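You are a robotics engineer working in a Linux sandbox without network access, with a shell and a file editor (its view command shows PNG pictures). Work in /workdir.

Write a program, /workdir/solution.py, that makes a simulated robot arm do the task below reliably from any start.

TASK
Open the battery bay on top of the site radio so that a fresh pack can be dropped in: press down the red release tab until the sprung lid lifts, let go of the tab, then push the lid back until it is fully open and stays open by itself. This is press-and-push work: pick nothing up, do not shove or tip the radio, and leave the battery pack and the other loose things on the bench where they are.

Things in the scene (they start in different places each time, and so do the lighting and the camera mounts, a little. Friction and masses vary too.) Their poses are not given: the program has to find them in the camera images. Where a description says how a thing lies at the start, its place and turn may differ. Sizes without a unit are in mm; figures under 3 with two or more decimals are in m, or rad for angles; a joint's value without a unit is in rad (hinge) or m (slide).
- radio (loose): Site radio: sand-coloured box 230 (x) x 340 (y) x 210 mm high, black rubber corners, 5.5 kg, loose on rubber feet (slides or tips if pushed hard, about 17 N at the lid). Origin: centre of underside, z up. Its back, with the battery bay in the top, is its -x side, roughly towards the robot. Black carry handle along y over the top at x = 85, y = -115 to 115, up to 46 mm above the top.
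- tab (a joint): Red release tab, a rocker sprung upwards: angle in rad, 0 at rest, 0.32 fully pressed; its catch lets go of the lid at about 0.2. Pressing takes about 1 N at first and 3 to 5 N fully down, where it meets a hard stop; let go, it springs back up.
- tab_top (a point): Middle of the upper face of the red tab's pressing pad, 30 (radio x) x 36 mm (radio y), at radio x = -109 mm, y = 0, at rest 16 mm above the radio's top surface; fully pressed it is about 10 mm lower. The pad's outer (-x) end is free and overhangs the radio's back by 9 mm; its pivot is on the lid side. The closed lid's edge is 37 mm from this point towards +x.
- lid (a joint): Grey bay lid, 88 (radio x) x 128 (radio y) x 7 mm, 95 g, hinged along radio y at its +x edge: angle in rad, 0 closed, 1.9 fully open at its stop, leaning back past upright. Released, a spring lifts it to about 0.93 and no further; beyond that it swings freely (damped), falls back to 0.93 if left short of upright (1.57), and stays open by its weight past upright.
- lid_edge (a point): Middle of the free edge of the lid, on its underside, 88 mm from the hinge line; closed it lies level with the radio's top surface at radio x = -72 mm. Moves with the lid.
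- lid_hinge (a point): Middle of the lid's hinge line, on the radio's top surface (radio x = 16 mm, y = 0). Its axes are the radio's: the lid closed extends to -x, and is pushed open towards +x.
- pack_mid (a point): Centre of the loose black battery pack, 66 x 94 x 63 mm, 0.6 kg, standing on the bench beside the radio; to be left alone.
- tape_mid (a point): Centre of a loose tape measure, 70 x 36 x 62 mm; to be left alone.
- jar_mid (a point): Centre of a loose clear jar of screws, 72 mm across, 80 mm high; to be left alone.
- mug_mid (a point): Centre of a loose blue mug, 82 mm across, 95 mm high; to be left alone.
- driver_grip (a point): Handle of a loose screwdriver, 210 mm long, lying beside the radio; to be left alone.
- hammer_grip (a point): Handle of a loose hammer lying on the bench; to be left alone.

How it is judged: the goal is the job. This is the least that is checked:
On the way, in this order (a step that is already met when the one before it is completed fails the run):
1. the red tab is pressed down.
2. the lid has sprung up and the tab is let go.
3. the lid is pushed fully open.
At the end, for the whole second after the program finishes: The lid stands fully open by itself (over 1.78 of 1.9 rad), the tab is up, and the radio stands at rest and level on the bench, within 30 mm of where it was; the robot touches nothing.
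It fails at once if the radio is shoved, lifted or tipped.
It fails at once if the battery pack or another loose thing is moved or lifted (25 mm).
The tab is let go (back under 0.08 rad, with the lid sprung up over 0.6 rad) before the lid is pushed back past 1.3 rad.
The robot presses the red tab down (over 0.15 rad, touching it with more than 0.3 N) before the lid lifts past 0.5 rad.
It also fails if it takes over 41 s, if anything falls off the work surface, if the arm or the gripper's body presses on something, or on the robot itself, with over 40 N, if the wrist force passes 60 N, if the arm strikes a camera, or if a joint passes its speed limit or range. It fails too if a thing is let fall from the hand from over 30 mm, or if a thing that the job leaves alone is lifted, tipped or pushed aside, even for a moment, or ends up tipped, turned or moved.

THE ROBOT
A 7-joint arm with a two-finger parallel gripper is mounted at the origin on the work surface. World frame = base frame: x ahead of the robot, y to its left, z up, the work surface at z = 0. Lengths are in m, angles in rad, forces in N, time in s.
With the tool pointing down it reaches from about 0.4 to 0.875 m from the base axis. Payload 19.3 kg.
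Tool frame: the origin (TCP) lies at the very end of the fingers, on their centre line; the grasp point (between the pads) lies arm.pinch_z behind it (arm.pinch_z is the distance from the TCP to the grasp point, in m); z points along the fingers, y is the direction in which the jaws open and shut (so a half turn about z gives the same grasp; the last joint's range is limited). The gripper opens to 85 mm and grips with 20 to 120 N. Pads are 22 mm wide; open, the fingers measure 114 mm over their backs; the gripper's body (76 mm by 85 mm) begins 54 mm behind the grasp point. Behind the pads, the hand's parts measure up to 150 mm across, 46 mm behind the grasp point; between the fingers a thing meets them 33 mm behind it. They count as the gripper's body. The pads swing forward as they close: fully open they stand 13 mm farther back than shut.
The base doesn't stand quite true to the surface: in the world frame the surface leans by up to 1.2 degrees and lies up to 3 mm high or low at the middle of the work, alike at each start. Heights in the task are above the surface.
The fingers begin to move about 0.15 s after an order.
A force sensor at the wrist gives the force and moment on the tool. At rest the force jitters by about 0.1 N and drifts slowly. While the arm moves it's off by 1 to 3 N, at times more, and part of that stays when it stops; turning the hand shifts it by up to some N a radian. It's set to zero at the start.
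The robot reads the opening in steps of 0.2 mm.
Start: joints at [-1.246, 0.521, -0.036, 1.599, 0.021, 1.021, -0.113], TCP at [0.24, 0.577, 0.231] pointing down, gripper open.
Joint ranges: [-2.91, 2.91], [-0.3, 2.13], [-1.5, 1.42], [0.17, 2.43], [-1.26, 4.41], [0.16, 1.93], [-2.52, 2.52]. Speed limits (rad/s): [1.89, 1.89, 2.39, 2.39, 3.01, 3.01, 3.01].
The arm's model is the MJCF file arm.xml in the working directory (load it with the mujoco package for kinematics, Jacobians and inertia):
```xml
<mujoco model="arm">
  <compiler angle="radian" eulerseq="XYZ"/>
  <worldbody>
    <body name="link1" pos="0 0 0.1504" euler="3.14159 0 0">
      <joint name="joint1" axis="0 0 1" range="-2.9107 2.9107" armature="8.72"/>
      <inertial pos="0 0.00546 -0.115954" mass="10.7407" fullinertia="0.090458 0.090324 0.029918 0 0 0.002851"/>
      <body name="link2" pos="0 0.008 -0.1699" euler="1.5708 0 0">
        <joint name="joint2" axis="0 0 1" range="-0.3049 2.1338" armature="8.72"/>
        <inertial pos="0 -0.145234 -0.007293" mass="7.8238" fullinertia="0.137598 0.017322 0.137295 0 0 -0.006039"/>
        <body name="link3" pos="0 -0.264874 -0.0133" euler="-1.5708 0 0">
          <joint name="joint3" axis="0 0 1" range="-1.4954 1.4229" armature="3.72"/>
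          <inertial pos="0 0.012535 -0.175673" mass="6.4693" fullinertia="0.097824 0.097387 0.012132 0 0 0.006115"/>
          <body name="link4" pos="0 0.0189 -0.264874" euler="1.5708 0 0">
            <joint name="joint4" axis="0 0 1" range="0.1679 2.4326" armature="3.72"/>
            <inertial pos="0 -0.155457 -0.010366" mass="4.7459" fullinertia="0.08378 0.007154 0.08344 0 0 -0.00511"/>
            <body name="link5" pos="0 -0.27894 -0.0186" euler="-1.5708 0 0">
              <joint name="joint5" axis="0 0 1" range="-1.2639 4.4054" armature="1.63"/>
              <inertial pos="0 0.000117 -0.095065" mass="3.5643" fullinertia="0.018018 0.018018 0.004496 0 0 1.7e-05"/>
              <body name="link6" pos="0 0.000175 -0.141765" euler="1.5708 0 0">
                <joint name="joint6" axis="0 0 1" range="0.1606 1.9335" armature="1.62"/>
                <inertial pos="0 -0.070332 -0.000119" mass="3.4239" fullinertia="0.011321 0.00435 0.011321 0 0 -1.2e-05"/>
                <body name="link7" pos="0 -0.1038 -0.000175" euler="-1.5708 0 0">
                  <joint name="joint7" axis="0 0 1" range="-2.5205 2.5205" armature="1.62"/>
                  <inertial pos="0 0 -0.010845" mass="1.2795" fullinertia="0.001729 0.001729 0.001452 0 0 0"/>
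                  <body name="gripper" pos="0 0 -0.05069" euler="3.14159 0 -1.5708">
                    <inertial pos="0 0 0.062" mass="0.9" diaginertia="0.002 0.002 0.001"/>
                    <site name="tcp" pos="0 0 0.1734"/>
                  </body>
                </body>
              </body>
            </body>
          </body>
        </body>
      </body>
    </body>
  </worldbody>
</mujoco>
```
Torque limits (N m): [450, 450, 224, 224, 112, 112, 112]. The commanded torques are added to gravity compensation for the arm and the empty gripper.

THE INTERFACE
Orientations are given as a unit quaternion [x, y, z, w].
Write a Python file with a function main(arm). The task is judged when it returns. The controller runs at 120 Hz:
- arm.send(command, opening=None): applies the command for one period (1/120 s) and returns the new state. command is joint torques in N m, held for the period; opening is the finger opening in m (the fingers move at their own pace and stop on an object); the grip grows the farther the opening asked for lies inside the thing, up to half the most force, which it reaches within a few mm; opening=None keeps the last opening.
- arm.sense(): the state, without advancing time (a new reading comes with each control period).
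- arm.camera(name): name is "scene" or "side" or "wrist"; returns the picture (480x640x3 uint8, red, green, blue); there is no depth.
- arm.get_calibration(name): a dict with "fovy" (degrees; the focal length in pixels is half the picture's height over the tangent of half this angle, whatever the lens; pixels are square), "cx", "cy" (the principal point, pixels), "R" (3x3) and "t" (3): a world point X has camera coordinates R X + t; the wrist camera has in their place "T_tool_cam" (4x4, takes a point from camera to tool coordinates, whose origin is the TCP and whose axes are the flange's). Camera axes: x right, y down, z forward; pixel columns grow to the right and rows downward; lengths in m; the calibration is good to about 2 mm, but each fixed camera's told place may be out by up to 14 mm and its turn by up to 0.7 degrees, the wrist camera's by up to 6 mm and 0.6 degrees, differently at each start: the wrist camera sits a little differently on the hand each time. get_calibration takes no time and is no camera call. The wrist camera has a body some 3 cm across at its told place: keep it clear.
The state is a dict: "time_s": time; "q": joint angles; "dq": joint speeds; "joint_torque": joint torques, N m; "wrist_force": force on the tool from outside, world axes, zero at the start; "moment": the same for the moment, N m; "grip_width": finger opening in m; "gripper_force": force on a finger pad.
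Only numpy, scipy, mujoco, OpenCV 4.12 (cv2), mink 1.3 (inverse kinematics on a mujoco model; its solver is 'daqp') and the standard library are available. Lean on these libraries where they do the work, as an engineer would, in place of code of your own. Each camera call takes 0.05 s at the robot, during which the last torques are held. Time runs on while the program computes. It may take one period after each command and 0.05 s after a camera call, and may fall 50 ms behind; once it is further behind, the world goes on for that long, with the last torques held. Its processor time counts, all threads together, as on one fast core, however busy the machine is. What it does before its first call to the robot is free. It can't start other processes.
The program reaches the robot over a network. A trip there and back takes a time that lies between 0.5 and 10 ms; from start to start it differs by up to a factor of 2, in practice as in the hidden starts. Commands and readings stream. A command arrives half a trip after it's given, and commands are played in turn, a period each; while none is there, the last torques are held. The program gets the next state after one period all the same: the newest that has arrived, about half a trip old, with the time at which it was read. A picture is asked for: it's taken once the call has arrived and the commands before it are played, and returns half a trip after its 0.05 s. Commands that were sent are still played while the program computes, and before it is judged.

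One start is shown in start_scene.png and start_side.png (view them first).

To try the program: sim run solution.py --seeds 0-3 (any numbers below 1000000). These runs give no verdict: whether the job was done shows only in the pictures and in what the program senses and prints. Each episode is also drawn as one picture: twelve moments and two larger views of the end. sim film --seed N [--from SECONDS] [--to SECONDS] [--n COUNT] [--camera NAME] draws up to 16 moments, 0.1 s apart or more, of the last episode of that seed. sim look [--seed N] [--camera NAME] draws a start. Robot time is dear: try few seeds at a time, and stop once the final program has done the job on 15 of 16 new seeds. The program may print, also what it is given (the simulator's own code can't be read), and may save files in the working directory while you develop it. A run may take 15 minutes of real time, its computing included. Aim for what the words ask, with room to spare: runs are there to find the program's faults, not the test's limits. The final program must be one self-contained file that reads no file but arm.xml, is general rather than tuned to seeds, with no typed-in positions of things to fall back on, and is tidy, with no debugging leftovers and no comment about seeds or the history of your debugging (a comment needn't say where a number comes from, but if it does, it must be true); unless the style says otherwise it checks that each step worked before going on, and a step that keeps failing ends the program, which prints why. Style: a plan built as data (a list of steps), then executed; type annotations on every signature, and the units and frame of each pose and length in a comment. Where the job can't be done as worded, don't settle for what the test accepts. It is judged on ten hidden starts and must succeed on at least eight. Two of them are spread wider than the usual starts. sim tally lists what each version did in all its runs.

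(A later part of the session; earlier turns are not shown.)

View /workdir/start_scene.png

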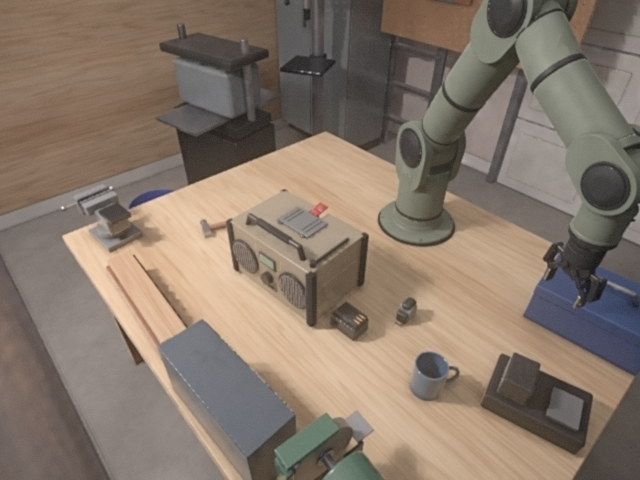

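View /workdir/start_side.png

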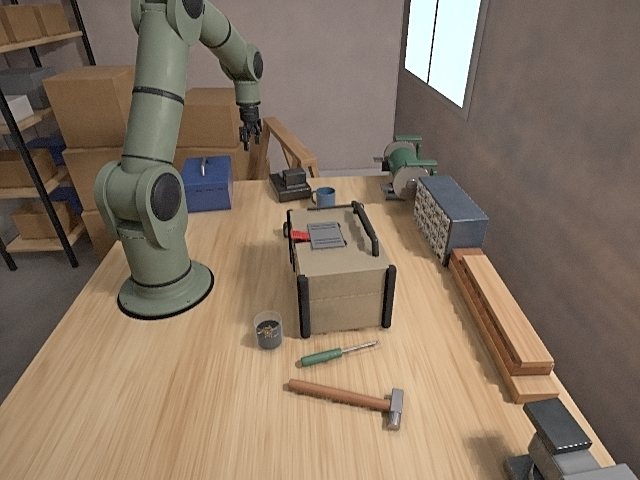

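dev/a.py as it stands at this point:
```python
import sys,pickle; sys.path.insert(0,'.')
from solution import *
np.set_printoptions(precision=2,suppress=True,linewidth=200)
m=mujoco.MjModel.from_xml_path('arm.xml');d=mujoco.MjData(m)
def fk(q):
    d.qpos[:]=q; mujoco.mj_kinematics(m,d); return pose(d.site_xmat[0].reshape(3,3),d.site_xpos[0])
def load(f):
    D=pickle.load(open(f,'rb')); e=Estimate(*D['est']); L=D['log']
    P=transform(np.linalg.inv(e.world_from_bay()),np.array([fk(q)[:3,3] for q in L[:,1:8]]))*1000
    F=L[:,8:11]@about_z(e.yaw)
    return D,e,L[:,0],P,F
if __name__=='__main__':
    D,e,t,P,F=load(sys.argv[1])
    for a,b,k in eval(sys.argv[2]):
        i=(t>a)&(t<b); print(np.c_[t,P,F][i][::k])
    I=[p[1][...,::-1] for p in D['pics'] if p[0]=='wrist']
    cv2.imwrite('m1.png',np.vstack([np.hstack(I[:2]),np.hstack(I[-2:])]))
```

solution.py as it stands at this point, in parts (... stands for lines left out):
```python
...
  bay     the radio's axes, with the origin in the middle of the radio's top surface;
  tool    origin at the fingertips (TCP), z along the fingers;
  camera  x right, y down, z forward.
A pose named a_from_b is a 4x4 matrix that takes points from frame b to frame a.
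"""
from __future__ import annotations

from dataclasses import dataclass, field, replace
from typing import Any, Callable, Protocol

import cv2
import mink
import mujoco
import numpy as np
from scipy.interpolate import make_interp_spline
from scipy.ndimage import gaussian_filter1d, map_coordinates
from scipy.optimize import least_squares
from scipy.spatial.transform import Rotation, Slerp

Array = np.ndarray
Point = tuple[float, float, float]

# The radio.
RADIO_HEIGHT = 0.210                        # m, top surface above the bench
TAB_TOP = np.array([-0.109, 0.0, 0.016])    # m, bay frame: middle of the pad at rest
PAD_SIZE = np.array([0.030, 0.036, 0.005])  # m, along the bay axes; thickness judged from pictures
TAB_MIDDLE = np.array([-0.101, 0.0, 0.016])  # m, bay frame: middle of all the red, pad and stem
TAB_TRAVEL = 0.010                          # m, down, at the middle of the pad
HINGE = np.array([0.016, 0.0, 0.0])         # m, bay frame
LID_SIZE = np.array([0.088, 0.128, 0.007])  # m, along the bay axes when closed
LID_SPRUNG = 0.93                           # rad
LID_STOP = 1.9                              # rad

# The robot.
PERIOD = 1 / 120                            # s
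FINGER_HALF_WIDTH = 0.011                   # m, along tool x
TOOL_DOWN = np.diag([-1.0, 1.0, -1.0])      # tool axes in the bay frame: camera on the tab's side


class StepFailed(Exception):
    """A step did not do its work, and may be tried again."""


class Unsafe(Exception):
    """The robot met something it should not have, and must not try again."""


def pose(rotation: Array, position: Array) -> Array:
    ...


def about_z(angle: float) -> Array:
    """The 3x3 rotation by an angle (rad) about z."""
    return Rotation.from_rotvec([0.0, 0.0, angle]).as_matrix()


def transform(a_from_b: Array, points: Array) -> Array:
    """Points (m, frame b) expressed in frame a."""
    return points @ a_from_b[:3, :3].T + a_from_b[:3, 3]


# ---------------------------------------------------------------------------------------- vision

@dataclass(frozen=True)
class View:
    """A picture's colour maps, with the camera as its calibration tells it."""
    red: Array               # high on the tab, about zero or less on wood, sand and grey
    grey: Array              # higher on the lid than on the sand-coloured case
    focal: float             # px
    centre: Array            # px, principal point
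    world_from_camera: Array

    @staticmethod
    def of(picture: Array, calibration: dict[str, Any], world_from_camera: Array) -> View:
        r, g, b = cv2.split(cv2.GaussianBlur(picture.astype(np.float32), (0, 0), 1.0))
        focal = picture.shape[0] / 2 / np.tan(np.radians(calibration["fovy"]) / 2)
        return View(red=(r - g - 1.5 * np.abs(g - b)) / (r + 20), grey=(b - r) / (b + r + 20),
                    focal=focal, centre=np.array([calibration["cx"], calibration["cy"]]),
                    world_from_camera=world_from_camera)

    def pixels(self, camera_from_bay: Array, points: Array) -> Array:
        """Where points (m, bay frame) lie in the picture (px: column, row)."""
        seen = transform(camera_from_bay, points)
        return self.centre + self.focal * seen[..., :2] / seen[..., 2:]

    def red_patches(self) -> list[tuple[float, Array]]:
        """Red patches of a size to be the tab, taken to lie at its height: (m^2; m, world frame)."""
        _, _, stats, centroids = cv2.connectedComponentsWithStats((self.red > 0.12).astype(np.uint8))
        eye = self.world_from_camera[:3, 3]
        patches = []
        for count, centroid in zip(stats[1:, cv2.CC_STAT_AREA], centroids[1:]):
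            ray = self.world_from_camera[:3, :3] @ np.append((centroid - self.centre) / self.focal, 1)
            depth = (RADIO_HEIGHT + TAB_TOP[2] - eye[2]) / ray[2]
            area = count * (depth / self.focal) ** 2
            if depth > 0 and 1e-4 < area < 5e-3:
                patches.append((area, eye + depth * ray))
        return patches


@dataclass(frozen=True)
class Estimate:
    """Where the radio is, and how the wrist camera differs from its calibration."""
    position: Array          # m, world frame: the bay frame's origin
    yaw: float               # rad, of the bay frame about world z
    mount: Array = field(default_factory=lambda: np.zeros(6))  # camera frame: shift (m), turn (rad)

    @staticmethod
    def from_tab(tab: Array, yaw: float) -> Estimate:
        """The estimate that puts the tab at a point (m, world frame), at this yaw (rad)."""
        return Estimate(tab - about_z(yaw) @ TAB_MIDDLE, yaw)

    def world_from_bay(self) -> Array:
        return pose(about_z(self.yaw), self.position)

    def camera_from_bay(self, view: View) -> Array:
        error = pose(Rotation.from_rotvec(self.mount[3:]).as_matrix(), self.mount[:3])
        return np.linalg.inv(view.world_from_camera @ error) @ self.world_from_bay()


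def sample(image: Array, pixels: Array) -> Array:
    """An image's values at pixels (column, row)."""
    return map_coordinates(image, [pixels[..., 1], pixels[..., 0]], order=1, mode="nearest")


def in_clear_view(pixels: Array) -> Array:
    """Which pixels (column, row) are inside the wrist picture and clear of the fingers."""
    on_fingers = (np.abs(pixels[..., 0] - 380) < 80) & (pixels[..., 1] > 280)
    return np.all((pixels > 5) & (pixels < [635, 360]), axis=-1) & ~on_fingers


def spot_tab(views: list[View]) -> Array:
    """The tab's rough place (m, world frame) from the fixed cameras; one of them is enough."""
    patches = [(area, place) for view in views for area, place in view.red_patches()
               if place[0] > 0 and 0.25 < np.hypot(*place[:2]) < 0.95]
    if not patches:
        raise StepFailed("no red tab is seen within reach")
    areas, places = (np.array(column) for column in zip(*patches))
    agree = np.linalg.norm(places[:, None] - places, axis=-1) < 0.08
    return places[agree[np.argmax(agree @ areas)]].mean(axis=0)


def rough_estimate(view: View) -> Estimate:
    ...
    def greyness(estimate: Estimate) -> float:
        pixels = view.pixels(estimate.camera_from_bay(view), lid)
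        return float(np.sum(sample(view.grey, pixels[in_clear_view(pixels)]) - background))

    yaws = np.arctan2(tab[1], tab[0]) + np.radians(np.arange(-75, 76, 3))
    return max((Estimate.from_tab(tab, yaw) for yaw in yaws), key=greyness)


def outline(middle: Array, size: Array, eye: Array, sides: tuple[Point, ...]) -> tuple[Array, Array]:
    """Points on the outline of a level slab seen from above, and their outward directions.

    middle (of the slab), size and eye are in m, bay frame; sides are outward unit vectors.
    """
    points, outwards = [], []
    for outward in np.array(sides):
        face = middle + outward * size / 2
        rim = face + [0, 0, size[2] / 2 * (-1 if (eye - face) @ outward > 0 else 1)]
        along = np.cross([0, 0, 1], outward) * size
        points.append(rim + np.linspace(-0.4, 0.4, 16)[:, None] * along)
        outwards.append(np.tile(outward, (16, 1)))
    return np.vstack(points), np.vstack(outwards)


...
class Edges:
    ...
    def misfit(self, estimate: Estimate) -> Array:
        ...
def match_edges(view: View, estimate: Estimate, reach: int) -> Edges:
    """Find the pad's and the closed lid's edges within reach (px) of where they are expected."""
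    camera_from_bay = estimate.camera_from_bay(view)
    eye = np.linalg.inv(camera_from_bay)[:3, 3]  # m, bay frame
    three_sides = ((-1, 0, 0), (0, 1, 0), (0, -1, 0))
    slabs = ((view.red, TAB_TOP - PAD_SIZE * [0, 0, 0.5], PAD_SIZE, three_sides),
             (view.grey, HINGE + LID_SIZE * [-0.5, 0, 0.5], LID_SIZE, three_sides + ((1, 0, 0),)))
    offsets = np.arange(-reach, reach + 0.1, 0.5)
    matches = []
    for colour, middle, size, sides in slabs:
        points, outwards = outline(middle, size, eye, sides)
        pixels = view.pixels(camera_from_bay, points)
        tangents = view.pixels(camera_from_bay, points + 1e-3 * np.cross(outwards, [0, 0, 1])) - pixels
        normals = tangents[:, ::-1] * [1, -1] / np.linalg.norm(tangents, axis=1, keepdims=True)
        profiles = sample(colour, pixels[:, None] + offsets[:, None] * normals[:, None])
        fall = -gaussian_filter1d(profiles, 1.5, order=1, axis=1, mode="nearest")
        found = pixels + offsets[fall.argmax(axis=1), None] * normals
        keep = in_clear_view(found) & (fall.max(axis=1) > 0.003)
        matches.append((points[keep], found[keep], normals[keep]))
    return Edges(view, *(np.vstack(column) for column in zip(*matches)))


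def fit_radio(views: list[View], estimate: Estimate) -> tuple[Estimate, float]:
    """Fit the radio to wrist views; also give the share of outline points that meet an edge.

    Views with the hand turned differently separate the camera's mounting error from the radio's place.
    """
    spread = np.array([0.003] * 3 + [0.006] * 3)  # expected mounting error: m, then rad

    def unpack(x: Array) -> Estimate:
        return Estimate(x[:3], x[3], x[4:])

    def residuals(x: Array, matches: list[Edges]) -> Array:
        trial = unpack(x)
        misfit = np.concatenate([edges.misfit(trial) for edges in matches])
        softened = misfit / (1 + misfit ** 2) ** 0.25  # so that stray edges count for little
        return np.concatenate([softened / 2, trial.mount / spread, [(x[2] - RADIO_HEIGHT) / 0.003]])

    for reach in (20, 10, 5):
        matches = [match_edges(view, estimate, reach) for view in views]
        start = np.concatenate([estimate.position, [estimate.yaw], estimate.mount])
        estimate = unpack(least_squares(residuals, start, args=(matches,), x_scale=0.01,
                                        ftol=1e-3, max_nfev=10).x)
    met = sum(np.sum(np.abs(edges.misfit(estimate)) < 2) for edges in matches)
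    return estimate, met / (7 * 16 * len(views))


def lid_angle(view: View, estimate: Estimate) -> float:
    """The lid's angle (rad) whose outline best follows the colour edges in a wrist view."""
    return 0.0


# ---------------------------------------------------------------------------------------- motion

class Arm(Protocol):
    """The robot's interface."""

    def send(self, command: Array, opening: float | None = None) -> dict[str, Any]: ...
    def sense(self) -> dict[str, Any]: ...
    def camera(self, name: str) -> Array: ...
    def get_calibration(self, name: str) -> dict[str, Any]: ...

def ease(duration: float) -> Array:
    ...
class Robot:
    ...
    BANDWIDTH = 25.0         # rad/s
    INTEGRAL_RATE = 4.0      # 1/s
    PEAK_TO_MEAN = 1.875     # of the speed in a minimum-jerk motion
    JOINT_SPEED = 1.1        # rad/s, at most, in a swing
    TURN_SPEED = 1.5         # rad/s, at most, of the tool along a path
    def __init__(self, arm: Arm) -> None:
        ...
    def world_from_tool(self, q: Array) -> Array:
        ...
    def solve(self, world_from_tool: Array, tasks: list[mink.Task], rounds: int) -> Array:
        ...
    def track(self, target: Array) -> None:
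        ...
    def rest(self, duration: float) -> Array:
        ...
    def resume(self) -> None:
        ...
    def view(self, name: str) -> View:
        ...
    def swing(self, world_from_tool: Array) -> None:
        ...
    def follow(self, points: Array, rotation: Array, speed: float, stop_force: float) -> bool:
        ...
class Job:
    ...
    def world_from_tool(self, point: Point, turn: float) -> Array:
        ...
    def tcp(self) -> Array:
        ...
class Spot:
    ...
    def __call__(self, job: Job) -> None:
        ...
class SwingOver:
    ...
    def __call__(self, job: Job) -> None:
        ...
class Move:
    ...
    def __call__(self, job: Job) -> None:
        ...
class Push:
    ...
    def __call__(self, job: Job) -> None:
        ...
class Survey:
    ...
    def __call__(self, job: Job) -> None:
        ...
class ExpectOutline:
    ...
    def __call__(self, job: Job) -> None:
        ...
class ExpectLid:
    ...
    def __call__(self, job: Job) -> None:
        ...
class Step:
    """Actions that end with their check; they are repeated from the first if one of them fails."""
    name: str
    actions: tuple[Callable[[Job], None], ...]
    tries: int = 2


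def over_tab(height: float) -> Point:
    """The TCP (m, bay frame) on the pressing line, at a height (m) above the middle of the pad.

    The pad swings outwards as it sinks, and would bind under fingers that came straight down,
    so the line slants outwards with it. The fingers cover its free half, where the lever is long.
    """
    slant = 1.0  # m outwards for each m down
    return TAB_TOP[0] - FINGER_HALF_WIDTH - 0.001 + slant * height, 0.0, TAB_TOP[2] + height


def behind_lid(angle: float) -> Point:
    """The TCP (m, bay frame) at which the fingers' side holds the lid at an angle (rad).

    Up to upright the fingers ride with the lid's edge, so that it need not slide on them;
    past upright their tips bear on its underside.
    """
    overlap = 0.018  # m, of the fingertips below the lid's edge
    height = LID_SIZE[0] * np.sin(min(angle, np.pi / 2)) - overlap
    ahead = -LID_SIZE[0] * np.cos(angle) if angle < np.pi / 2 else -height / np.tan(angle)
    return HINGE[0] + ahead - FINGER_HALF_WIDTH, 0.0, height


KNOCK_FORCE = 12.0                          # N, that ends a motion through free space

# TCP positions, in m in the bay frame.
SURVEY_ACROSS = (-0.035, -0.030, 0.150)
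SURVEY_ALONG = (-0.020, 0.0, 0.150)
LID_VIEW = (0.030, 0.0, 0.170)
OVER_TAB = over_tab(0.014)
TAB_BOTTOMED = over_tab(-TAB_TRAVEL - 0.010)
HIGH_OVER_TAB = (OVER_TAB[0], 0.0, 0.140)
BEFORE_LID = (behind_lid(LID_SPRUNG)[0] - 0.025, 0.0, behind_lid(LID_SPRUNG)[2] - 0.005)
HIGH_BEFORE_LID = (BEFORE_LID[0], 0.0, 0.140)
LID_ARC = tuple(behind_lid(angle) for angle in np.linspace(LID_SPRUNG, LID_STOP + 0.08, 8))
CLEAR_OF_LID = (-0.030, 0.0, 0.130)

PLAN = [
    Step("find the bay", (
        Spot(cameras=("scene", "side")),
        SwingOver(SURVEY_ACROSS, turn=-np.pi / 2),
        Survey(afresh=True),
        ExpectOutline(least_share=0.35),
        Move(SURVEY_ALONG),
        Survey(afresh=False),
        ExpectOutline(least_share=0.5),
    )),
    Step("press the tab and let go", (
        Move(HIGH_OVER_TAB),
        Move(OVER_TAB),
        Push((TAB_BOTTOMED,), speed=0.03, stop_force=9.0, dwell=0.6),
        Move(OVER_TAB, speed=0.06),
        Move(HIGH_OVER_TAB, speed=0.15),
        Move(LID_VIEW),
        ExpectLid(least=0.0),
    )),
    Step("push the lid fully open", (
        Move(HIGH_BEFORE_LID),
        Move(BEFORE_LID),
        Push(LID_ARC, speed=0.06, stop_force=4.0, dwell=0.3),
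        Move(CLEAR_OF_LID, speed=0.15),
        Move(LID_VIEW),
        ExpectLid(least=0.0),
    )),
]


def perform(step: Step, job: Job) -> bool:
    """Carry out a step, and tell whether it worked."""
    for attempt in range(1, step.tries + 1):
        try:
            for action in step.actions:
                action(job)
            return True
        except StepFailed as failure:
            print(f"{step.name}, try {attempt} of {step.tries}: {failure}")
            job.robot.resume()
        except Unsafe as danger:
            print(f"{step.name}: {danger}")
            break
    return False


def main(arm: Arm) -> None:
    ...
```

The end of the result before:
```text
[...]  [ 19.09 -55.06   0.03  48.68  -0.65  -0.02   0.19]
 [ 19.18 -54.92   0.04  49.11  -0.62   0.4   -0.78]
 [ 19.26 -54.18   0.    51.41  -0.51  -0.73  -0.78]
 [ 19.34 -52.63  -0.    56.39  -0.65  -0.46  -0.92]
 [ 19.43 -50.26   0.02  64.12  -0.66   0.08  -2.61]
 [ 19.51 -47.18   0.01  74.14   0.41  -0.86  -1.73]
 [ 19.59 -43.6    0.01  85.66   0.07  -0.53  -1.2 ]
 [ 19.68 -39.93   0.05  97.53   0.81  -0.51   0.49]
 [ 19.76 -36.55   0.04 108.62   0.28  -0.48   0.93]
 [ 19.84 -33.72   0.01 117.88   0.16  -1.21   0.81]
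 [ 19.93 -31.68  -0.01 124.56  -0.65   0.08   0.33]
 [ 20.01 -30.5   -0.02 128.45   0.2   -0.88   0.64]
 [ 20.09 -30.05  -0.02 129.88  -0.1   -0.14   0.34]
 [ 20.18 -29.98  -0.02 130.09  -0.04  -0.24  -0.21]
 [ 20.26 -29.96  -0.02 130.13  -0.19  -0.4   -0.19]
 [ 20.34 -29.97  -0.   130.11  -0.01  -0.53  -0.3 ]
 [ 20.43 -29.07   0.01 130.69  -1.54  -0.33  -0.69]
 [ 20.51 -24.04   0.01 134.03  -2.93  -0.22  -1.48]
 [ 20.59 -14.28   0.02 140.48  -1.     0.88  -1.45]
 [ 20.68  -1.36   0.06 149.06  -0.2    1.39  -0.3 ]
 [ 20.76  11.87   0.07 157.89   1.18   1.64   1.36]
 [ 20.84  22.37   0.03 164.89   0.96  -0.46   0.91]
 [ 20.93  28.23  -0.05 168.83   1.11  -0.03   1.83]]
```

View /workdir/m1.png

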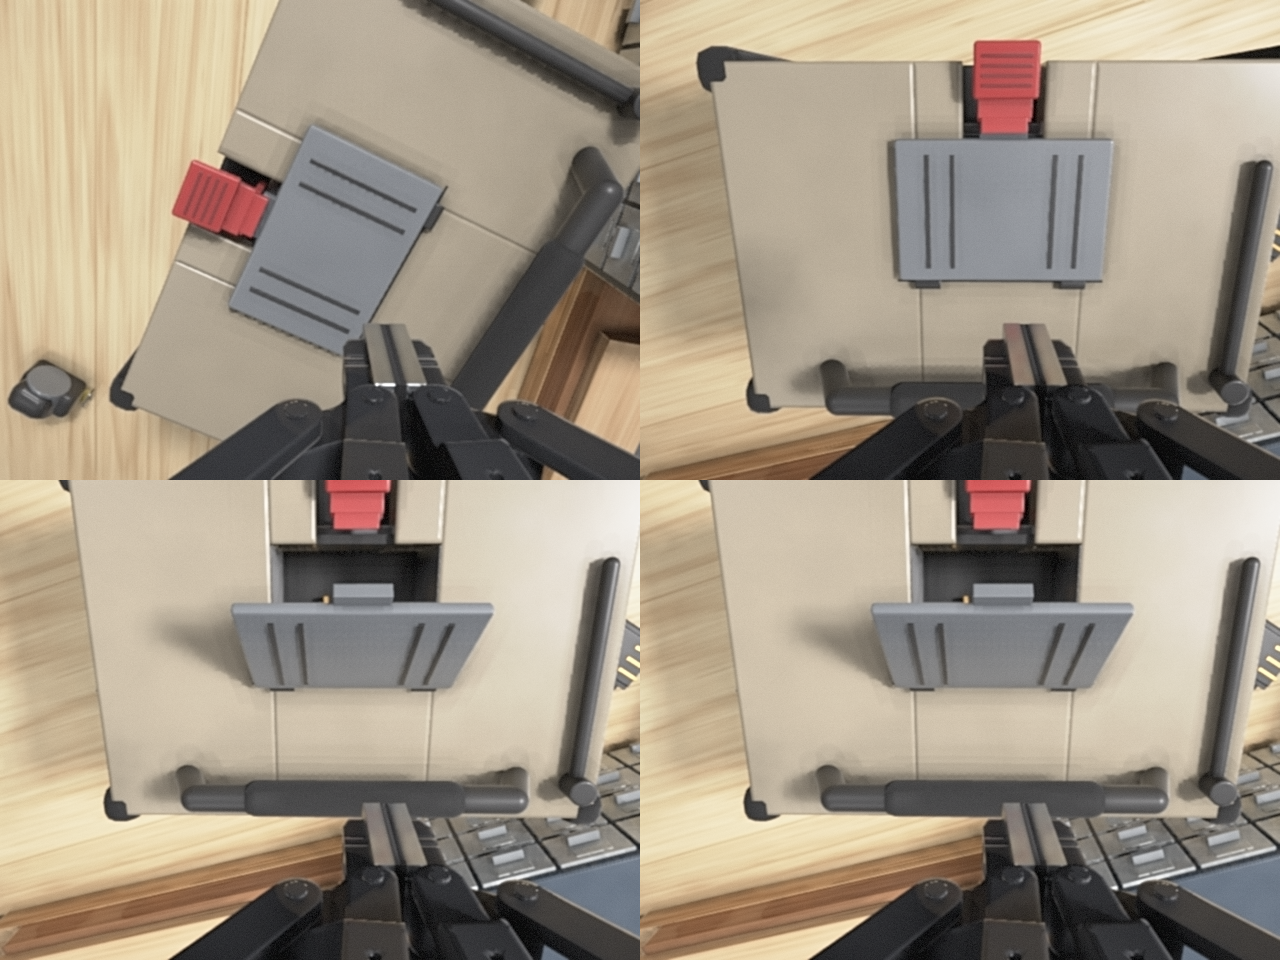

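```bash
cd /workdir; cp $(ls -t dev/r_*|head -1) dev/keep_sprung.pkl; python dev/a.py dev/keep_sprung.pkl "[(18.48,18.7,1)]"; sim film --seed 2 --from 18.4 --to 18.7 --n 2 --camera side;  sim film --seed 2 --from 18.4 --to 18.7 --n 2 --camera scene; python -c "
import cv2,numpy as np
a=cv2.imread('pics/part_2_2.png');b=cv2.imread('pics/part_3_2.png');print(a.shape)
cv2.imwrite('m2.png',np.hstack([cv2.resize(a[110:230,880:1000],None,fx=6,fy=6,interpolation=2),cv2.resize(b[160:280,820:940],None,fx=6,fy=6,interpolation=2)]))"
```

View /workdir/m2.png

```text
[[ 18.48 -58.48  -0.    47.42   0.24   0.55  -0.56]
 [ 18.49 -58.2    0.02  47.5    0.1    0.41  -0.59]
 [ 18.5  -57.92   0.02  47.57  -0.08   1.09  -0.63]
 [ 18.51 -57.62   0.    47.66   0.27   1.13  -0.9 ]
 [ 18.52 -57.33   0.01  47.75   0.22   1.21  -1.41]
 [ 18.52 -57.04   0.01  47.85  -0.36   0.76  -1.58]
 [ 18.53 -56.74   0.02  47.97  -0.61   0.41  -0.76]
 [ 18.54 -56.45   0.03  48.06  -1.3    0.67   0.06]
 [ 18.55 -56.16   0.03  48.17  -1.86   0.79   0.25]
 [ 18.56 -55.87   0.02  48.29  -2.38   0.31   1.67]
 [ 18.57 -55.59   0.03  48.42  -2.99   0.52   2.28]
 [ 18.57 -55.31   0.03  48.54  -3.46   0.71   2.62]
 [ 18.58 -55.04   0.03  48.68  -3.86   0.4    3.52]
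 [ 18.59 -54.76   0.05  48.82  -0.34   0.43   4.64]
 [ 18.6  -54.64   0.05  48.89   3.09   0.28   2.51]
 [ 18.61 -54.6    0.03  48.93  -1.03  -0.92   0.91]
 [ 18.62 -54.57   0.04  48.95   0.21   0.17   1.45]
 [ 18.62 -54.59   0.04  48.94   0.38   0.29   1.48]
 [ 18.63 -54.64   0.04  48.93  -0.93  -0.14   0.64]
 [ 18.64 -54.68   0.04  48.91  -0.27   0.4    1.  ]
 [ 18.65 -54.74   0.04  48.88  -0.39   0.32   0.77]
 [ 18.66 -54.81   0.03  48.84  -0.81  -0.09   0.61]
 [ 18.67 -54.87   0.04  48.81  -0.16  -0.11   0.54]
 [ 18.68 -54.93   0.02  48.77  -0.4   -0.17   0.62]
 [ 18.68 -54.99   0.03  48.73  -0.38   0.1    0.3 ]
 [ 18.69 -55.04   0.03  48.69  -0.28  -0.12   0.46]]
picture: /workdir/pics/part_2_2.png
picture: /workdir/pics/part_3_2.png
(450, 1200, 3)
```

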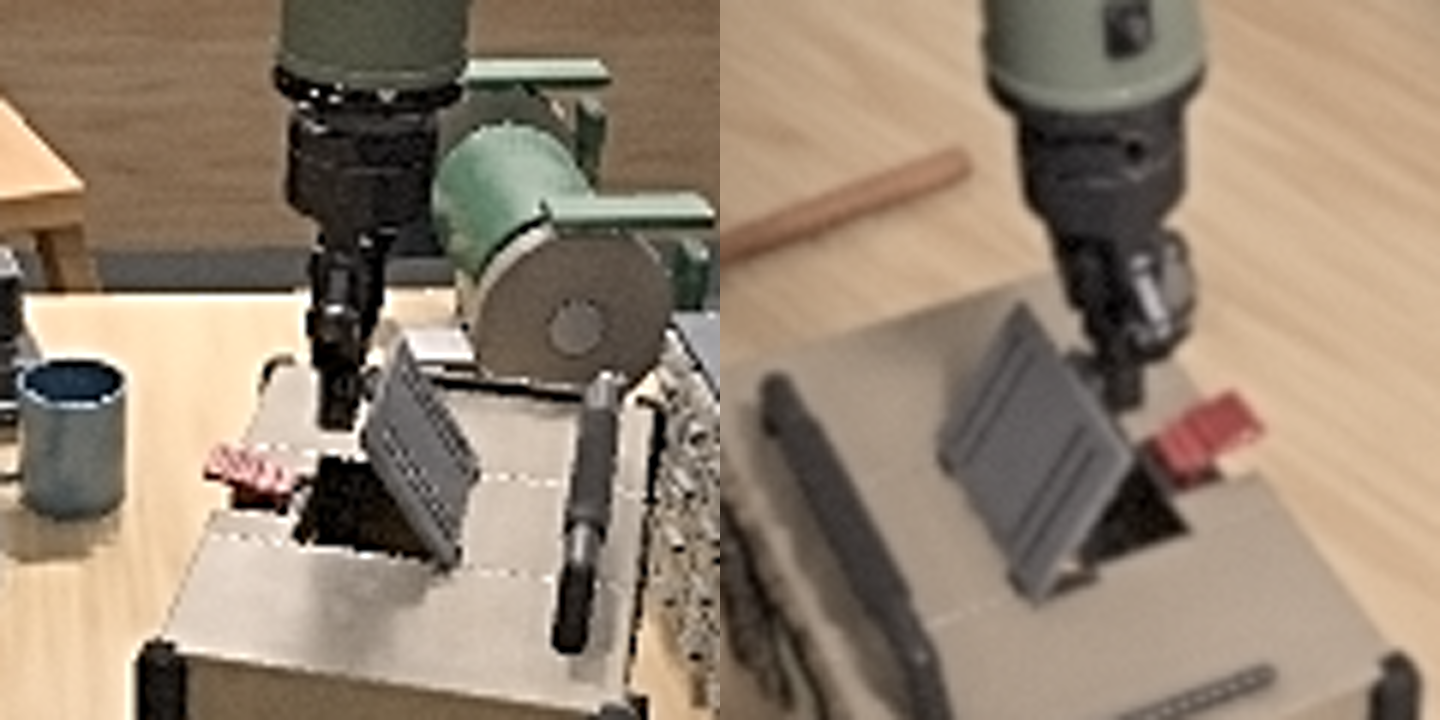

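```bash
cd /workdir; python - <<'E'
s=open('solution.py').read()
def cut(s,a,b,new):
    i=s.index(a); j=s.index(b,i); return s[:i]+new+s[j:]
s=cut(s,"# The radio.","# The robot.",'''# The radio.
RADIO_HEIGHT = 0.210                          # m, top surface above the bench
TAB_TOP = np.array([-0.109, 0.0, 0.016])      # m, bay frame: middle of the pad at rest
TAB_MIDDLE = np.array([-0.101, 0.0, 0.016])   # m, bay frame: middle of all the red, pad and stem
TAB_TRAVEL = 0.010                            # m, down, at the middle of the pad
PAD_SIZE = np.array([0.030, 0.036, 0.005])    # m: length, width, rough thickness
PAD_SLOPE = 0.14                              # rad, free end up, at rest
HINGE = np.array([0.016, 0.0, 0.0])           # m, bay frame
LID_SIZE = np.array([0.088, 0.128, 0.007])    # m: length, width, thickness
LID_STOP = 1.9                                # rad

''')
s=cut(s,"# The robot.","\n\nclass StepFailed",'''# The robot.
PERIOD = 1 / 120                              # s
FINGER_HALF_WIDTH = 0.011                     # m, along tool x
TOOL_DOWN = np.diag([-1.0, 1.0, -1.0])        # tool axes in the bay frame: camera on the tab's side
KNOCK_FORCE = 10.0                            # N, that ends a motion through free space
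''')
s=s.replace("KNOCK_FORCE = 12.0                          # N, that ends a motion through free space\n\n","")
s=s.replace("dataclass, field, replace","dataclass, field")
s=s.replace('''def transform(''','''def about_y(angle: float) -> Array:
    """The 3x3 rotation by an angle (rad) about y."""
    return Rotation.from_rotvec([0.0, angle, 0.0]).as_matrix()


def transform(''')
s=cut(s,"def outline(","@dataclass(frozen=True)\nclass Edges",'''@dataclass(frozen=True)
class Slab:
    """A flat part of the radio: its middle is the origin of the slab frame."""
    bay_from_slab: Array
    size: Array                # m, along the slab's axes
    sides: tuple[Point, ...]   # unit vectors, slab frame: the sides that show as colour edges

    def outline(self, view: View, estimate: Estimate) -> tuple[Array, Array, Array]:
        """Points on the silhouette (m, bay frame), their pixels and outward normals in a view."""
        camera_from_bay = estimate.camera_from_bay(view)
        camera_from_slab = camera_from_bay @ self.bay_from_slab
        eye = np.linalg.inv(camera_from_slab)[:3, 3]  # m, slab frame
        points, normals = [], []
        for outward in np.array(self.sides):
            face = outward * self.size / 2
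            near_rim = np.array([0, 0, np.copysign(self.size[2] / 2, eye[2])])
            rim = face - near_rim if (eye - face) @ outward > 0 else face + near_rim
            along = np.cross([0, 0, 1], outward) * self.size
            points.append(rim + np.linspace(-0.42, 0.42, POINTS_PER_SIDE)[:, None] * along)
            first, last, middle = view.pixels(camera_from_slab, np.array([*points[-1][[0, -1]], [0, 0, 0]]))
            normal = (last - first)[::-1] * [1, -1] / np.linalg.norm(last - first)
            normals.append(np.tile(normal * np.sign(normal @ (first - middle)), (POINTS_PER_SIDE, 1)))
        in_bay = transform(self.bay_from_slab, np.vstack(points))
        return in_bay, view.pixels(camera_from_bay, in_bay), np.vstack(normals)


def lid_slab(angle: float, sides: tuple[Point, ...]) -> Slab:
    """The lid opened to an angle (rad)."""
    return Slab(pose(about_y(angle), HINGE + about_y(angle) @ (LID_SIZE * [-0.5, 0, 0.5])), LID_SIZE, sides)


POINTS_PER_SIDE = 16
FREE_SIDES = ((-1, 0, 0), (0, 1, 0), (0, -1, 0))
PAD = Slab(pose(about_y(PAD_SLOPE), TAB_TOP - PAD_SIZE * [0, 0, 0.5]), PAD_SIZE, FREE_SIDES)
CLOSED_LID = lid_slab(0.0, FREE_SIDES + ((1, 0, 0),))


''')
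s=cut(s,"    camera_from_bay = estimate.camera_from_bay(view)\n    eye = np.linalg.inv(camera_from_bay)[:3, 3]  # m, bay","        profiles =",'''    offsets = np.arange(-reach, reach + 0.1, 0.5)  # px, outwards
    matches = []
    for slab, colour in ((PAD, view.red), (CLOSED_LID, view.grey)):
        points, pixels, normals = slab.outline(view, estimate)
''')
s=s.replace("met / (7 * 16 * len(views))","met / (len(PAD.sides + CLOSED_LID.sides) * POINTS_PER_SIDE * len(views))")
s=cut(s,"def lid_angle","\n\n# -----",'''def lid_angle(view: View, estimate: Estimate) -> float:
    """The lid's angle (rad) whose silhouette best parts grey from not grey in a wrist view."""
    def contrast(angle: float) -> float:
        _, pixels, normals = lid_slab(angle, FREE_SIDES).outline(view, estimate)
        steps = np.arange(1, 5)[:, None, None] * normals  # px
        fall = sample(view.grey, pixels - steps) - sample(view.grey, pixels + steps)
        return float(fall[:, in_clear_view(pixels)].sum())

    return float(max(np.arange(0.0, LID_STOP + 0.2, 0.02), key=contrast))
''')
s=cut(s,"def over_tab","PLAN = [",'''def over_tab(height: float) -> Point:
    """The TCP (m, bay frame) on the pressing line, at a height (m) above the middle of the pad.

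    The pad swings outwards about as far as it sinks, and would bind under fingers that came
    straight down, so the line slants with it. The fingers cover the pad's free half.
    """
    return TAB_TOP[0] - FINGER_HALF_WIDTH + height, 0.0, TAB_TOP[2] + height


def behind_lid(angle: float) -> Point:
    """The TCP (m, bay frame) at which the fingers hold the lid at an angle (rad).

    Up to upright their side pushes the lid's edge, and they rise a little faster than it does,
    so that friction helps to lift it. Past upright their tips bear on the lid's underside.
    """
    beside_catch = 0.038                                            # m, along bay y
    overlap = np.interp(angle, [0.7, np.pi / 2], [0.022, 0.016])    # m, fingertips below the edge
    height = LID_SIZE[0] * np.sin(min(angle, np.pi / 2)) - overlap  # m, above the hinge
    ahead = -LID_SIZE[0] * np.cos(angle) if angle < np.pi / 2 else -height / np.tan(angle)  # m, of the hinge
    return HINGE[0] + ahead - FINGER_HALF_WIDTH, beside_catch, height


# TCP positions, in m in the bay frame. Both pushes aim past their hard stops and end on force.
SURVEY_ACROSS = (-0.035, -0.030, 0.150)
SURVEY_ALONG = (-0.030, 0.0, 0.150)
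LID_VIEW = (0.030, 0.0, 0.170)
HIGH_OVER_TAB = (-0.125, 0.0, 0.120)
OVER_TAB = over_tab(0.014)
PAST_TAB_STOP = over_tab(-TAB_TRAVEL - 0.010)
BEFORE_LID, *LID_ARC = (behind_lid(angle) for angle in np.linspace(0.7, LID_STOP + 0.1, 12))
HIGH_BEFORE_LID = (*BEFORE_LID[:2], 0.130)

''')
s=cut(s,'''    Step("press the tab''',"]\n\n\ndef perform",'''    Step("press the tab and let go", (
        Move(HIGH_OVER_TAB),
        Move(OVER_TAB),
        Push((PAST_TAB_STOP,), speed=0.03, stop_force=8.0, dwell=0.6),
        Move(HIGH_OVER_TAB, speed=0.15),
        Move(LID_VIEW),
        ExpectLid(least=0.0),
    )),
    Step("push the lid fully open", (
        Move(HIGH_BEFORE_LID),
        Move(BEFORE_LID, speed=0.15),
        Push(tuple(LID_ARC), speed=0.06, stop_force=5.0, dwell=0.2),
        Move(HIGH_BEFORE_LID),
        Move(LID_VIEW),
        ExpectLid(least=0.0),
    )),
''').replace("ExpectLid(least=0.0)","ExpectLid(least=0.75)",1).replace("ExpectLid(least=0.0)","ExpectLid(least=1.8)",1)
open('solution.py','w').write(s)
E
cat > dev/v3.py <<'E'
import sys,time; sys.path.insert(0,'dev')
from a import *
for f in sys.argv[1:]:
    D=pickle.load(open(f,'rb'))
    W=[p for p in D['pics'] if p[0]=='wrist']
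    V=[View.of(i,c,fk(q)@c['T_tool_cam']) for n,i,c,q in W]
    e=rough_estimate(V[0]);e,s=fit_radio(V[:1],e);e,s2=fit_radio(V[:2],e)
    t=time.time();A=[lid_angle(v,e) for v in V[1:]]
    print(f,e.position*1000,round(e.yaw,3),e.mount*1000,round(s,2),round(s2,2),np.array(A),round(time.time()-t,2))
E
python dev/v3.py dev/keep_sprung.pkl
cat solution.py dev/rec_tail.py > dev/rec.py; sim run dev/rec.py --seeds 2;python dev/a.py $(ls -t dev/r_*|head -1) "[(9.5,11.2,6),(17.5,22.,10)]"
```

View /workdir/m1.png

```text
dev/keep_sprung.pkl [669.94  39.57 210.95] -0.307 [-0.85 -4.47 -0.43  3.41 -2.71 -1.15] 0.73 0.73 [0.   0.92 0.92] 0.17
seed 2: ran (24.18 s, 0.14 s of it while the program computed)
  peaks (forces smoothed over 0.04 s; joint_speed as a share of its limit): {'wrist_N': 9.09, 'joint_speed': 0.58}
  printed:
    t=3.4 survey [0.6719 0.0341 0.2107] -0.308 [ 0.     -0.0002  0.0007 -0.0006 -0.0011 -0.0004] 0.73
    t=5.4 survey [0.6701 0.0396 0.211 ] -0.307 [-0.0007 -0.0045 -0.0004  0.0035 -0.0026 -0.001 ] 0.74
    t=10.3 push [-0.1307  0.0001  0.0052] [-0.1306  0.0001  0.0052] [ 2.3 -1.7  8. ]
    the lid stands at 0.90 rad
    t=19.7 push [0.0279 0.038  0.0719] [0.0275 0.038  0.0719] [-4.6  0.7  0.4]
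    the lid stands at 1.88 rad
    the bay is open
    dev/r_0.670_0.040.pkl
seed 2 drawn, picture: /workdir/pics/film_7_2.png
1 run
[[   9.51 -126.38    0.03    9.6     0.97   -0.97    0.98]
 [   9.56 -127.4     0.04    8.59    1.57   -0.22    1.68]
 [   9.61 -128.41    0.04    7.59    1.55   -0.56    1.37]
 [   9.66 -129.42    0.04    6.59    2.     -0.14    1.82]
 [   9.71 -130.33    0.04    5.65    3.9    -0.42    4.56]
 [   9.76 -130.73    0.1     5.04    3.07   -1.05    7.12]
 [   9.81 -130.41    0.14    5.32    0.11   -1.28    8.29]
 [   9.86 -130.46    0.11    5.45    1.53   -0.55    6.72]
 [   9.91 -130.48    0.09    5.43    1.74   -0.66    6.68]
 [   9.96 -130.47    0.09    5.39    1.72   -0.64    7.32]
 [  10.01 -130.5     0.12    5.35    1.69   -0.55    7.45]
 [  10.06 -130.51    0.11    5.33    1.92   -0.52    7.86]
 [  10.11 -130.52    0.11    5.32    2.04   -0.59    7.49]
 [  10.16 -130.53    0.1     5.31    2.29   -0.58    7.69]
 [  10.21 -130.54    0.11    5.28    2.3    -0.74    7.93]
 [  10.26 -130.55    0.11    5.26    2.36   -1.01    8.04]
 [  10.31 -130.56    0.11    5.26    2.63   -0.73    7.98]
 [  10.36 -130.57    0.12    5.26    2.92   -0.78    8.18]
 [  10.41 -130.58    0.08    5.22    2.67   -0.64    8.36]
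 [  10.46 -130.58    0.1     5.22    2.68   -0.71    8.45]
 [  10.51 -130.58    0.11    5.21    2.87   -0.54    8.41]
 [  10.56 -130.59    0.09    5.19    2.88   -0.64    8.39]
 [  10.61 -130.58    0.1     5.31    3.55   -0.83    6.83]
 [  10.66 -130.59    0.06    5.68    3.18    0.05    3.23]
 [  10.71 -130.81    0.01    6.43    1.72    0.73    0.84]
 [  10.76 -130.99   -0.      7.87    1.1     0.22    0.04]
 [  10.81 -130.92    0.01   10.16    0.87    0.07    0.26]
 [  10.86 -130.74    0.01   13.28    0.56   -0.53    0.83]
 [  10.91 -130.45   -0.01   17.21    0.7    -0.44    0.53]
 [  10.96 -130.19   -0.02   21.89    0.67   -0.32    0.26]
 [  11.01 -129.91   -0.01   27.29    0.54   -0.39   -0.11]
 [  11.06 -129.56    0.01   33.36   -0.18   -0.26    0.26]
 [  11.11 -129.16    0.03   39.97   -1.99   -0.34    0.2 ]
 [  11.16 -128.75    0.03   47.02   -0.01    0.58    0.11]]
[[ 17.51 -58.88  37.97  38.91   0.12  -0.05  -0.62]
 [ 17.59 -57.55  38.    40.44   0.73  -0.01  -0.07]
 [ 17.68 -55.94  38.01  42.2   -0.34  -0.24  -0.35]
 [ 17.76 -54.03  38.    44.2   -0.26  -0.45  -1.01]
 [ 17.84 -51.79  37.98  46.38   0.06   0.43   0.34]
 [ 17.93 -49.26  38.05  48.71  -0.81  -0.34  -0.43]
 [ 18.01 -46.41  38.04  51.15  -0.55  -0.61   0.15]
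 [ 18.09 -43.21  37.98  53.61  -0.01   0.12  -0.31]
 [ 18.18 -39.68  37.99  56.13   0.81  -0.3   -0.13]
 [ 18.26 -35.88  37.98  58.56   0.32   0.47   0.32]
 [ 18.34 -31.77  37.96  60.95   1.15  -0.11  -0.34]
 [ 18.43 -27.49  38.01  63.18  -0.48   0.35   0.45]
 [ 18.51 -22.97  38.03  65.23   0.15   1.25  -0.94]
 [ 18.59 -18.33  38.03  66.99  -0.55   0.07  -0.87]
 [ 18.68 -13.56  37.99  68.53   0.19  -0.23   0.27]
 [ 18.76  -8.76  37.98  69.84  -0.19   0.64  -0.05]
 [ 18.84  -3.99  38.01  70.87   0.83   0.43  -0.61]
 [ 18.93   0.73  37.98  71.58  -0.19   0.2   -0.45]
 [ 19.01   5.31  37.99  71.88  -0.3    0.09  -1.11]
 [ 19.09   9.68  37.99  72.01   0.17  -0.65  -0.92]
 [ 19.18  13.79  38.01  72.04  -0.24   0.24  -0.42]
 [ 19.26  17.67  38.01  72.02  -0.12  -0.82   0.18]
 [ 19.34  21.24  38.    72.01  -0.01  -0.36   0.05]
 [ 19.43  24.42  37.98  71.98   0.07  -0.15  -1.1 ]
 [ 19.51  27.29  37.99  72.01  -1.52  -0.39  -0.55]
 [ 19.59  27.49  38.01  71.83  -4.5   -0.6    1.18]
 [ 19.68  27.43  38.01  71.91  -4.16  -0.53   0.71]
 [ 19.76  27.5   38.    71.9   -4.68  -0.5    0.94]
 [ 19.84  27.53  38.01  71.88  -5.19  -0.39   0.81]
 [ 19.93  27.57  38.01  71.89  -5.68  -0.47   0.45]
 [ 20.01  27.34  38.    72.11  -2.15  -0.74  -1.99]
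 [ 20.09  25.54  38.01  73.79   1.     0.36  -0.6 ]
 [ 20.18  20.04  38.02  77.5    2.02   0.43  -1.04]
 [ 20.26  10.86  38.    83.31   1.36   0.77  -0.69]
 [ 20.34  -1.17  38.06  90.91   1.97  -0.75  -0.52]
 [ 20.43 -14.84  38.08  99.63  -0.23  -0.82   0.04]
 [ 20.51 -28.72  38.05 108.52  -2.03  -0.05  -0.38]
 [ 20.59 -41.36  38.01 116.59  -0.7    0.98  -0.34]
 [ 20.68 -51.47  38.01 123.02  -1.09   1.14   0.53]
 [ 20.76 -58.2   37.98 127.35  -0.76   0.97   1.06]
 [ 20.84 -61.5   37.94 129.44  -1.    -0.38   0.39]
 [ 20.93 -62.33  37.95 129.95  -0.12   0.17   0.21]
 [ 21.01 -62.48  37.99 130.06   0.16   0.28   0.18]
 [ 21.09 -62.49  38.02 130.09  -0.06   0.39  -0.22]
 [ 21.18 -62.35  37.96 130.06  -0.56   0.33  -0.22]
 [ 21.26 -60.86  37.35 130.68  -1.86   1.2   -0.55]
 [ 21.34 -56.48  35.56 132.52  -1.34   0.7   -0.44]
 [ 21.43 -48.61  32.4  135.96  -0.89   0.35   0.12]
 [ 21.51 -37.46  27.81 140.78   0.37   0.9   -0.1 ]
 [ 21.59 -24.1   22.32 146.57  -0.89  -1.58  -0.14]
 [ 21.68  -9.84  16.49 152.72  -0.72  -1.53   0.7 ]
 [ 21.76   3.75  10.84 158.61   1.24  -1.29   0.52]
 [ 21.84  15.18   6.11 163.57   2.66  -1.29  -0.03]
 [ 21.93  23.44   2.65 167.17   1.63  -0.33   1.17]]
```

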